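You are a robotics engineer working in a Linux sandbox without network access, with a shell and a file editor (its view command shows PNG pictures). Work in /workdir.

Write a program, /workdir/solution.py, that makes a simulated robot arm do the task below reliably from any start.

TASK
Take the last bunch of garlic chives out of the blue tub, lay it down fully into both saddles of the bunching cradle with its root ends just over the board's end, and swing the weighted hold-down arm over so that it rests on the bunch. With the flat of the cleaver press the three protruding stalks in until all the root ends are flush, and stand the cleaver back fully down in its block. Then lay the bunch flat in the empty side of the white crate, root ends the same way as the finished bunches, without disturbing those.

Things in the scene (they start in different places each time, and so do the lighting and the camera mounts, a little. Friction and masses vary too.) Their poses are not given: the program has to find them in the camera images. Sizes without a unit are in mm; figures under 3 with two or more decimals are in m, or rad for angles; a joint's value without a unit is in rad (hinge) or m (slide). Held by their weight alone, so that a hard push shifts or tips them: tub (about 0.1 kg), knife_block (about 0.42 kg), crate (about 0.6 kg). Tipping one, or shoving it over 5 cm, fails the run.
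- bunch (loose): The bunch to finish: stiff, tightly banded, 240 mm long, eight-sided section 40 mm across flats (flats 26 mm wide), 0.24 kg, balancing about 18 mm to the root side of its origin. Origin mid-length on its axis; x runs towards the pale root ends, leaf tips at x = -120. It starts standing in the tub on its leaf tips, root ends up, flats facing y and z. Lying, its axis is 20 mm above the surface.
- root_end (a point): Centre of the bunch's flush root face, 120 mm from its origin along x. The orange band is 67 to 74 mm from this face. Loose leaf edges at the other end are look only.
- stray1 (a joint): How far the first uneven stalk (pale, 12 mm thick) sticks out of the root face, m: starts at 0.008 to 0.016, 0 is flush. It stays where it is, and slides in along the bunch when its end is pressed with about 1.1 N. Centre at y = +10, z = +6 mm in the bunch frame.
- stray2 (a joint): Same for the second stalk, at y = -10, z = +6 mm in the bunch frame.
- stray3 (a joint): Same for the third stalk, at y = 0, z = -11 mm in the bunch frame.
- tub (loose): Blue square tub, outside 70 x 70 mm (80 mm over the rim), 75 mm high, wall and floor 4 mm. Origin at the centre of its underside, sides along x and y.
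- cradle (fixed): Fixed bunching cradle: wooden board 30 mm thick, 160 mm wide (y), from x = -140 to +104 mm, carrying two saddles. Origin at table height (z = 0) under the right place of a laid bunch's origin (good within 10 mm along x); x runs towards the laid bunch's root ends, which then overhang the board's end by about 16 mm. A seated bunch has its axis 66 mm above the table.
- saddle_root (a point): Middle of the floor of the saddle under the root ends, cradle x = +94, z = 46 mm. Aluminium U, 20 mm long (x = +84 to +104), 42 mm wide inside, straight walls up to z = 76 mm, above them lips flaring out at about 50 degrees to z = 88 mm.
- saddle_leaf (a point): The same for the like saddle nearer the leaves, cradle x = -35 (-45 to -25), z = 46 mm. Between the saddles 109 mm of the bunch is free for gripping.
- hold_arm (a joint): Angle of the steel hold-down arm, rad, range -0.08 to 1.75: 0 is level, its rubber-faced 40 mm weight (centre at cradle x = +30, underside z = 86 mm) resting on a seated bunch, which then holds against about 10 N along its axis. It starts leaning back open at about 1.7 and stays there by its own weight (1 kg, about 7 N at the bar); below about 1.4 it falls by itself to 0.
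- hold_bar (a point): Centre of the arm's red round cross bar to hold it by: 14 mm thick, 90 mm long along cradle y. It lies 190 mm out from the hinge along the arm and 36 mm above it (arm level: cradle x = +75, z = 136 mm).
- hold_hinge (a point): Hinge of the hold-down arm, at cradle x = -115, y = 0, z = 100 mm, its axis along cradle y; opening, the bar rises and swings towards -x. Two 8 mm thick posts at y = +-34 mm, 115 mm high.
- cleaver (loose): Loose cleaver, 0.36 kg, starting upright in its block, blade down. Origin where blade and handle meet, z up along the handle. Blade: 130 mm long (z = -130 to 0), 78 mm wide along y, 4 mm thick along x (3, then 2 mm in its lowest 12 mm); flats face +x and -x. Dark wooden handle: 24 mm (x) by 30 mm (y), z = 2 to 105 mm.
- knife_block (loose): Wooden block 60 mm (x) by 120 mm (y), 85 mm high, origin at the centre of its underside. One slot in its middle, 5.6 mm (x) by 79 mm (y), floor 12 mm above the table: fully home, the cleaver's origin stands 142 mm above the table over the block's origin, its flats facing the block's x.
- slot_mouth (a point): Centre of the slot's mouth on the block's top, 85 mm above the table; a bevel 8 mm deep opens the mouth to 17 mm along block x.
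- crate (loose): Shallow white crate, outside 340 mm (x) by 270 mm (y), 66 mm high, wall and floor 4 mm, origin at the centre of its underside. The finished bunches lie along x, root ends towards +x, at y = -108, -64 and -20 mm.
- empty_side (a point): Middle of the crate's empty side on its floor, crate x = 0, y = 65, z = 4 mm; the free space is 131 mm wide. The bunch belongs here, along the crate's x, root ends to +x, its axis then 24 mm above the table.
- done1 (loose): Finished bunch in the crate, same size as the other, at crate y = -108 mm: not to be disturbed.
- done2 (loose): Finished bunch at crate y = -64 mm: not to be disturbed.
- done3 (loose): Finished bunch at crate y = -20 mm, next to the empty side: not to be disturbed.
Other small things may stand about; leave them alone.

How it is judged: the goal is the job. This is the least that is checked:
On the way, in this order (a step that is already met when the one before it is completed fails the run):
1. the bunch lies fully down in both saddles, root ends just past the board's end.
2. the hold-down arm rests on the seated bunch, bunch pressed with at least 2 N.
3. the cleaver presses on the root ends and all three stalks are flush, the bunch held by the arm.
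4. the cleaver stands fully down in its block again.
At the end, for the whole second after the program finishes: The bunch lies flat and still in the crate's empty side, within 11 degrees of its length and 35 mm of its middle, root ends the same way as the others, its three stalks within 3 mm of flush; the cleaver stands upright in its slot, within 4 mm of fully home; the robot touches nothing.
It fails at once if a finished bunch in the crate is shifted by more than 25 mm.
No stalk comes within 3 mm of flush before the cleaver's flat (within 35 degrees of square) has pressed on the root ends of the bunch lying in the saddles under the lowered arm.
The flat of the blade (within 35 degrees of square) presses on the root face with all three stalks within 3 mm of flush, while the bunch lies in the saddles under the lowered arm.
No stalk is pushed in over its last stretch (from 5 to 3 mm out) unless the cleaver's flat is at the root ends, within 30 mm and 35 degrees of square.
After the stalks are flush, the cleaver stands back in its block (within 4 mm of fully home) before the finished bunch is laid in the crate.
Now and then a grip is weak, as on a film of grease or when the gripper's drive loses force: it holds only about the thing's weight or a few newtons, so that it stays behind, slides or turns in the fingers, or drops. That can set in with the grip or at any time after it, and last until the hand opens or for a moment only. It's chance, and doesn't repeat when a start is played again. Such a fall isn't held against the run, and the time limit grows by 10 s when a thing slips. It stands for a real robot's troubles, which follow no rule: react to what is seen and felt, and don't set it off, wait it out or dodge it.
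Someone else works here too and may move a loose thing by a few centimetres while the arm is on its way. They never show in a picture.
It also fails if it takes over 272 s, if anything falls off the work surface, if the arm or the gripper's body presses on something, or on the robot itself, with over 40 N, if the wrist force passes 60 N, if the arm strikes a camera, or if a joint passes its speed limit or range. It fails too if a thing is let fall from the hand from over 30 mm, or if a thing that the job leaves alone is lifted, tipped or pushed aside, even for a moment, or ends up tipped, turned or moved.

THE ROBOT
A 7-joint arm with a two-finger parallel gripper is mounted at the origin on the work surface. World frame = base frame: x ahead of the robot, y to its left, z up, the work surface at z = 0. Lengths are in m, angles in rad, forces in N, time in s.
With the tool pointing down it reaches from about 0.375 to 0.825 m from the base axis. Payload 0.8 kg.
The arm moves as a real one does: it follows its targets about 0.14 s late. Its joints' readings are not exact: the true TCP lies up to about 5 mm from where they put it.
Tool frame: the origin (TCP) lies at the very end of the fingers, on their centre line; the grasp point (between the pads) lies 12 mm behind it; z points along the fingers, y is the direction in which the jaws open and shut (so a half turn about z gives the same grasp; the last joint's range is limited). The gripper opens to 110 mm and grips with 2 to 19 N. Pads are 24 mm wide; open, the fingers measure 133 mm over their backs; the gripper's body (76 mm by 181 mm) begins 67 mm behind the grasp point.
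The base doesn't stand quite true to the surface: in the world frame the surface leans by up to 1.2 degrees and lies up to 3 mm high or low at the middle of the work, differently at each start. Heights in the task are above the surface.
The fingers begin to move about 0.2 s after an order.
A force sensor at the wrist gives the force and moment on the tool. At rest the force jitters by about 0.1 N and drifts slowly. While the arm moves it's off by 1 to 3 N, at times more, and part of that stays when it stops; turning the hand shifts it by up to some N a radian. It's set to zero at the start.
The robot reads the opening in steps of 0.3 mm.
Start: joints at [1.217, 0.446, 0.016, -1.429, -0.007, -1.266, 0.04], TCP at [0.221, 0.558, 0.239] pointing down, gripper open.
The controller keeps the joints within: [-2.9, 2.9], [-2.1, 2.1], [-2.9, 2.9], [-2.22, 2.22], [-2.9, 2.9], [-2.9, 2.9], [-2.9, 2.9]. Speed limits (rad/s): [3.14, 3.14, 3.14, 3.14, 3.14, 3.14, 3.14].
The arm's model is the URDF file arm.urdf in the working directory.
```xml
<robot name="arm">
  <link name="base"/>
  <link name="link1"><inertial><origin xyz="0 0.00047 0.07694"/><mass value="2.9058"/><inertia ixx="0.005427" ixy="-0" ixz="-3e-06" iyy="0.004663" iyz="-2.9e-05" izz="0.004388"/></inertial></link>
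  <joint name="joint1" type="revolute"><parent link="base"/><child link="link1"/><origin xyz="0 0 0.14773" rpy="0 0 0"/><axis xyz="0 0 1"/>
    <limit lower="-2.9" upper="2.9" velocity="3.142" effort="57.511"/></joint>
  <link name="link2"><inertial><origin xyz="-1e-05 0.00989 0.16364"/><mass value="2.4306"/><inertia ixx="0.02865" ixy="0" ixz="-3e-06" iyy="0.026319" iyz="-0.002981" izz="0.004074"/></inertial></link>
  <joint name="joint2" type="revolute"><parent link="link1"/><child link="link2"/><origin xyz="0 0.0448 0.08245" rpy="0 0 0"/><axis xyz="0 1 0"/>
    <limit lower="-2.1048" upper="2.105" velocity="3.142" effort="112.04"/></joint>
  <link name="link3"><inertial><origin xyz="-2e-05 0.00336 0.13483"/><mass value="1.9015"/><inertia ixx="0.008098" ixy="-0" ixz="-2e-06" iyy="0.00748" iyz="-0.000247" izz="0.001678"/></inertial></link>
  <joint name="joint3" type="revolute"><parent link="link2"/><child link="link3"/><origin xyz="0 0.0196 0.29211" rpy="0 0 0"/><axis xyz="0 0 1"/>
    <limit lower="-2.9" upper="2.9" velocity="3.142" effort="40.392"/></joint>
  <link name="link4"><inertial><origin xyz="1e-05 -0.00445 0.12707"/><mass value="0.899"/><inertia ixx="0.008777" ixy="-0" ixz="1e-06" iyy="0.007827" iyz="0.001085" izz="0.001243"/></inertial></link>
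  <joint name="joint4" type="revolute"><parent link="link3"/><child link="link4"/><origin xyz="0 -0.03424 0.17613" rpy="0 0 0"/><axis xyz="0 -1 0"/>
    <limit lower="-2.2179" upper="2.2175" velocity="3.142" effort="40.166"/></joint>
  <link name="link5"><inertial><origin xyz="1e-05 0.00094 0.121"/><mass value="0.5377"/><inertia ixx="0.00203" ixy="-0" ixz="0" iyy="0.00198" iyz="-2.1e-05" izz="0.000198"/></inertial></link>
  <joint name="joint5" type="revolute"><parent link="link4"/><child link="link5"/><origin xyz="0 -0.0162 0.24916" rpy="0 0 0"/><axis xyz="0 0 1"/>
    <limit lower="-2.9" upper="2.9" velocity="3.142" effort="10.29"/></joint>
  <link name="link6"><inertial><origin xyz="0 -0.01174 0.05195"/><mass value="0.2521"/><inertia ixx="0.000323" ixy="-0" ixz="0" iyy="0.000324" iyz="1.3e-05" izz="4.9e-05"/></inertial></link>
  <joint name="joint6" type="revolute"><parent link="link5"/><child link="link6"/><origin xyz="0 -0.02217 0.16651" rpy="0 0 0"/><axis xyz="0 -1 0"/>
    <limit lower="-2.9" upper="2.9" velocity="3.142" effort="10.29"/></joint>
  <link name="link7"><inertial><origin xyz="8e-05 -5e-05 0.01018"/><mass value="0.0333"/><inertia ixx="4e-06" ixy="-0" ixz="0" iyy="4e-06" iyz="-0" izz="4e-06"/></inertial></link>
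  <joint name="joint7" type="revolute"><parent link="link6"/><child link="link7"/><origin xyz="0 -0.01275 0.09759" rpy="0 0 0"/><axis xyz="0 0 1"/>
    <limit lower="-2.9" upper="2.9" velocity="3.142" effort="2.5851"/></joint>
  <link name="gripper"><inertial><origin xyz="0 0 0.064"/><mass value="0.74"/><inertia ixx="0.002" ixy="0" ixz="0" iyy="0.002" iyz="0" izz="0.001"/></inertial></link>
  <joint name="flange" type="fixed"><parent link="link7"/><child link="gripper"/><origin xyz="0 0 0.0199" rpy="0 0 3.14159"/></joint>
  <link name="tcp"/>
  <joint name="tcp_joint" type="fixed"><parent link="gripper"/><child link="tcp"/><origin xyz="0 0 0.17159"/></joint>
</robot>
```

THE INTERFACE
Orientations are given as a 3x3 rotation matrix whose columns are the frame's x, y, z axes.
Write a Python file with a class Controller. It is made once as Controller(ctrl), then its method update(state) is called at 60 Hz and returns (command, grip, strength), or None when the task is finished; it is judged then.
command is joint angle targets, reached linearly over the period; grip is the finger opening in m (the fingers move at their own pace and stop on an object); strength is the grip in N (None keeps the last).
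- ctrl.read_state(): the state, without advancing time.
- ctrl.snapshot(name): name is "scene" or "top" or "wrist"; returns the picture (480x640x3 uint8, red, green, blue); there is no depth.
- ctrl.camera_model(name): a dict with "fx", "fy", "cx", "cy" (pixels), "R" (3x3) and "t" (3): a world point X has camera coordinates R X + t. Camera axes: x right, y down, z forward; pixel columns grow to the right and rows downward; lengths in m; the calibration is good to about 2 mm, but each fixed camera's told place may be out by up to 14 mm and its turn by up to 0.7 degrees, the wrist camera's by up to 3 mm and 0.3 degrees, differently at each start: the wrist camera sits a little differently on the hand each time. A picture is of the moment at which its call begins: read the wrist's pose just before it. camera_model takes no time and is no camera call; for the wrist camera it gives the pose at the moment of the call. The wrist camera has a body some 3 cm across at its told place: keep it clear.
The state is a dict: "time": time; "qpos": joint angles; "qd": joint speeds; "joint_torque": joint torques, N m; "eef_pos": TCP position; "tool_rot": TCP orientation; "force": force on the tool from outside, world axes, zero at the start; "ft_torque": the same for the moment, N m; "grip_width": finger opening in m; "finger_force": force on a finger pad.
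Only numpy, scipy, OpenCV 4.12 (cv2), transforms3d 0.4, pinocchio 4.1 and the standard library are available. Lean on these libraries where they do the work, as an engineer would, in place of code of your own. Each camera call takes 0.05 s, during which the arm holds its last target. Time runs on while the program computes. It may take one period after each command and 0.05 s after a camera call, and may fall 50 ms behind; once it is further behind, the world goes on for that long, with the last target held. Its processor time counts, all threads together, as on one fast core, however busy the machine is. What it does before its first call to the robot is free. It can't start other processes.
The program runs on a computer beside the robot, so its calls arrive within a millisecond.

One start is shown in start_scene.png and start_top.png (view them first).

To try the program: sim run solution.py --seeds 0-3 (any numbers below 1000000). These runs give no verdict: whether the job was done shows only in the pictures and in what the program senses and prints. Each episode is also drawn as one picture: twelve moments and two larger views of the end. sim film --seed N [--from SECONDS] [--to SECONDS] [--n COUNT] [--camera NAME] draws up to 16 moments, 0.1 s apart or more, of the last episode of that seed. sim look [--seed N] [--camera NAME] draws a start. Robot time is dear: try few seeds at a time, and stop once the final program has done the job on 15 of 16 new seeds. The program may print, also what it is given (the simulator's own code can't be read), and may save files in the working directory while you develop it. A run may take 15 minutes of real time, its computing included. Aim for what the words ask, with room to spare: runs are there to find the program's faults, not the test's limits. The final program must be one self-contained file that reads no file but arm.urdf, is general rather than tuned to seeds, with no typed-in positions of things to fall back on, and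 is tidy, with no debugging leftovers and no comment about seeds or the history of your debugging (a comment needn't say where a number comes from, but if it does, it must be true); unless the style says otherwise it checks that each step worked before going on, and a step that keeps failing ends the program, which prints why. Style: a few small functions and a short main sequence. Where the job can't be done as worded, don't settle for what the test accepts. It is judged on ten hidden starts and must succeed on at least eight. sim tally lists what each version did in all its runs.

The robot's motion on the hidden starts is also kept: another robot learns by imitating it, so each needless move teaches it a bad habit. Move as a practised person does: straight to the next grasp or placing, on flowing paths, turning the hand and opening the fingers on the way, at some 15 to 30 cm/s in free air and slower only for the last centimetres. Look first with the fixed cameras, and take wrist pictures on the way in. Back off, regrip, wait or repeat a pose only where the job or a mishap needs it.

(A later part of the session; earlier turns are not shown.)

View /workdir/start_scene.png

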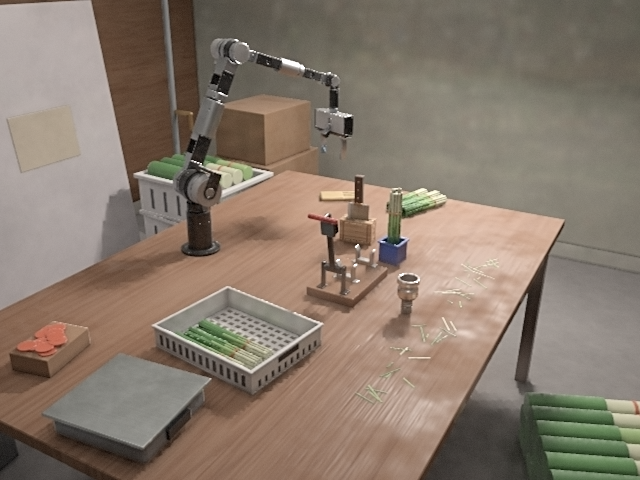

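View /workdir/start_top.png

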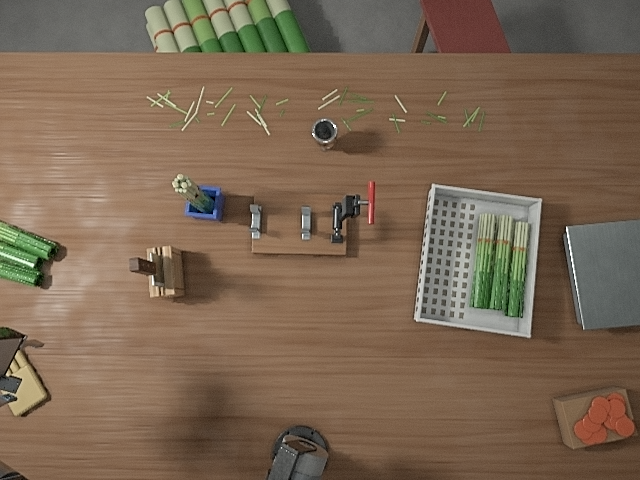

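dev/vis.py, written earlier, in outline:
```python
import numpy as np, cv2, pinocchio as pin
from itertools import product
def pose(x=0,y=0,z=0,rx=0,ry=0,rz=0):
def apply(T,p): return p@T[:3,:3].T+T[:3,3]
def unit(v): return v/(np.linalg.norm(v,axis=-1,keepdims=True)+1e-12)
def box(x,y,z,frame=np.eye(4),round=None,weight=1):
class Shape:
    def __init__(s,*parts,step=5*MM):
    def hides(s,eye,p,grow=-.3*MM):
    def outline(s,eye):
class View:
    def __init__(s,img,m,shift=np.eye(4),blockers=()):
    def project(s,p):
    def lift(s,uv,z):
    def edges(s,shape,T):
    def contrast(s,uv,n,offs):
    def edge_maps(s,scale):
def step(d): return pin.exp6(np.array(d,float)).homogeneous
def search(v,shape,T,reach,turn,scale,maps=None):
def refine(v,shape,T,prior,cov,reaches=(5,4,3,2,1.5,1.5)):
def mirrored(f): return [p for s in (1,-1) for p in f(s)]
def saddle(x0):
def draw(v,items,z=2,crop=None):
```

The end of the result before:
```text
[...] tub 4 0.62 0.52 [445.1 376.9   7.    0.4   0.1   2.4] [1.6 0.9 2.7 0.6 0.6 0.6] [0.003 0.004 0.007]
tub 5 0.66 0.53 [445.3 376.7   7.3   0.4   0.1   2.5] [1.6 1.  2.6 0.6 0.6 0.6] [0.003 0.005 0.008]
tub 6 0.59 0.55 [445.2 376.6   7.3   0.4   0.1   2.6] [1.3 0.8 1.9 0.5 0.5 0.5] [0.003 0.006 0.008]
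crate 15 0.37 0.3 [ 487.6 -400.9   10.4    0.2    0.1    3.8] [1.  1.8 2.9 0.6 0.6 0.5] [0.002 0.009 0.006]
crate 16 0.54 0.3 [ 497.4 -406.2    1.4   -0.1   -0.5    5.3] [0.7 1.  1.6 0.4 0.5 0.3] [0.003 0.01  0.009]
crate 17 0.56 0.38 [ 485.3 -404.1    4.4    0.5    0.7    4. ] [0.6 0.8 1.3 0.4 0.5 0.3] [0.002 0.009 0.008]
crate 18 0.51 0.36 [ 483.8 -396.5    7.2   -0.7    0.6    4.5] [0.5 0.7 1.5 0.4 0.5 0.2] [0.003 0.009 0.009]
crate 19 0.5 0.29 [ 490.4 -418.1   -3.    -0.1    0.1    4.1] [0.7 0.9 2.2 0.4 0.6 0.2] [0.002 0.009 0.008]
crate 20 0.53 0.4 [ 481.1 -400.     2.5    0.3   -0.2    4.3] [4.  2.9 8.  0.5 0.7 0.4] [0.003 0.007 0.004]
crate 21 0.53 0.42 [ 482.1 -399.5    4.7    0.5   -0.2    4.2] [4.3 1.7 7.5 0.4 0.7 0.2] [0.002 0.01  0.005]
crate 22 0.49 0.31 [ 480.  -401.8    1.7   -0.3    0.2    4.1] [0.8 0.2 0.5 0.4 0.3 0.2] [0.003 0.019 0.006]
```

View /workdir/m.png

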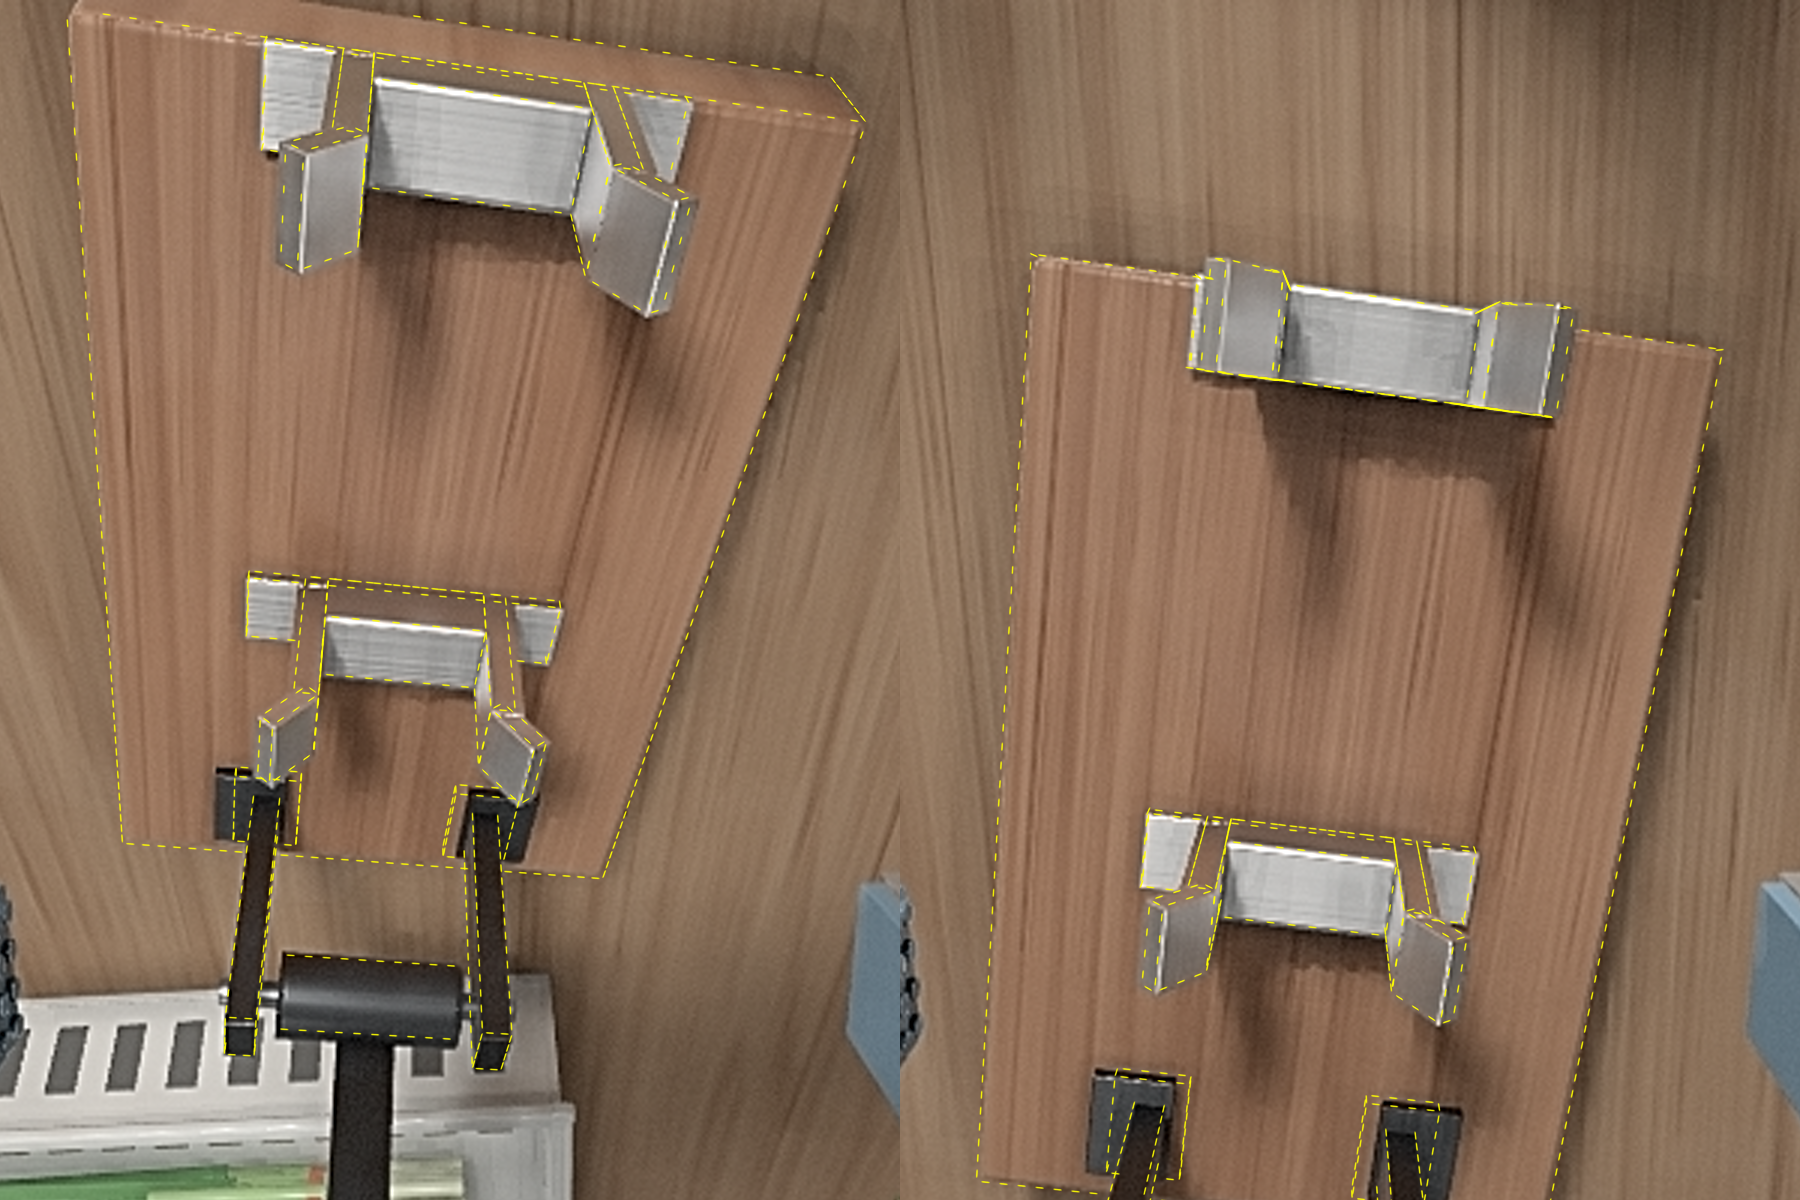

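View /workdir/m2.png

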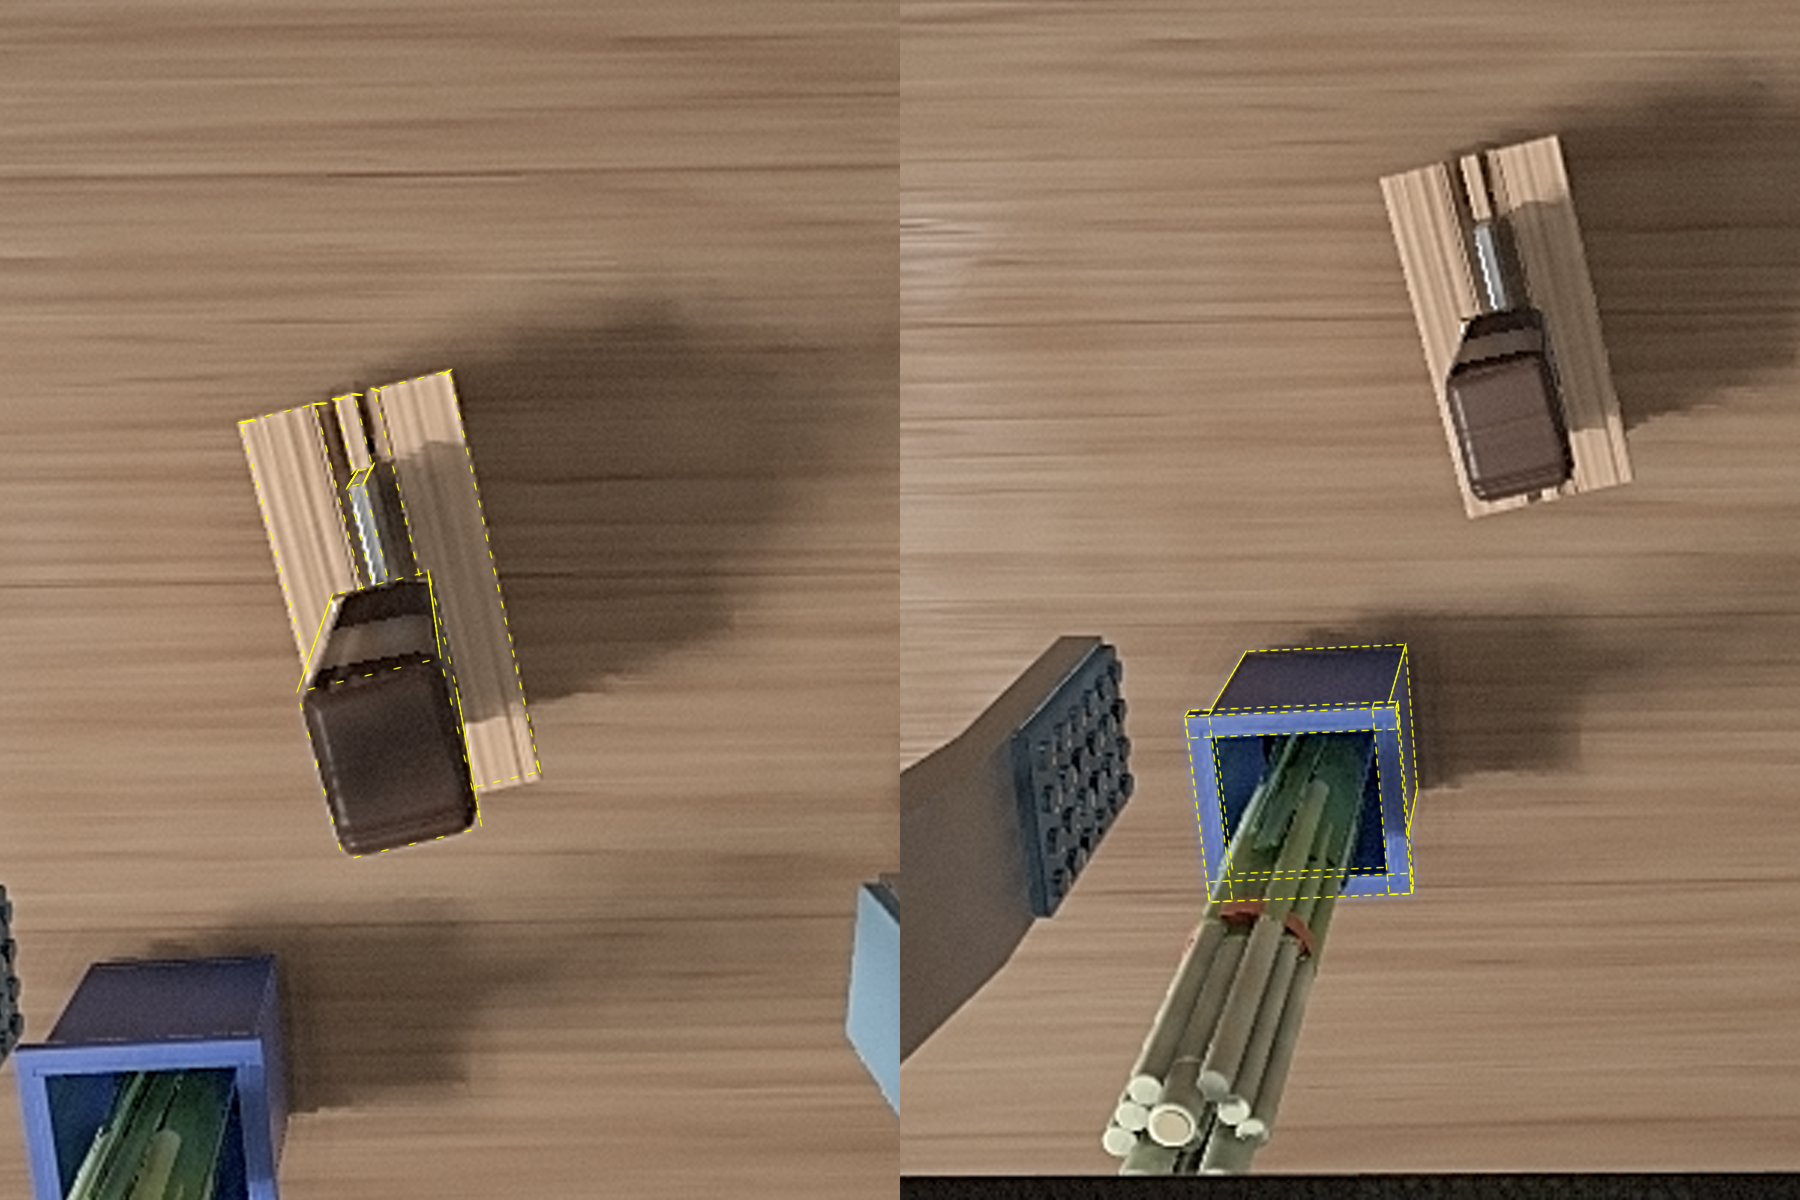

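```bash
cd /workdir; cat > dev/t2.py <<'E'
import sys; sys.path.insert(0,'dev')
from vis import *; import pickle,time
np.set_printoptions(suppress=True,linewidth=200)
D=[pickle.load(open(f'dev/data/s{i}.pkl','rb')) for i in range(20)]
def H(st):
    T=np.eye(4);T[:3,:3]=st['tool_rot'];T[:3,3]=st['eef_pos'];return T
PADS=Shape(*mirrored(lambda s:[box((-12,12),(56*s,59*s),(-24,0))]),step=2*MM)
out=[]
for i in (0,1,2,3):
    v=View(*D[i]['wrist']); T=H(D[i]['state'])
    out.append(np.hstack([draw(v,[(PADS,T)],5,(110,275,90,130)),draw(v,[(PADS,T)],5,(435,275,90,130))]))
cv2.imwrite('m.png',np.vstack([np.hstack(out[:2]),np.hstack(out[2:])]))
log,pics=pickle.load(open('/workdir/dev/data/e1.pkl','rb'))
T=pose(.483,-.400,.003,0,0,np.radians(4.2))
cv2.imwrite('m2.png',np.hstack([draw(View(*pics[16][:2]),[(CRATE,T)],3,(60,220,340,260)),draw(View(*pics[18][:2]),[(CRATE,T)],3,(340,100,300,260))]))
E
python3 dev/t2.py
```

View /workdir/m.png

View /workdir/m2.png

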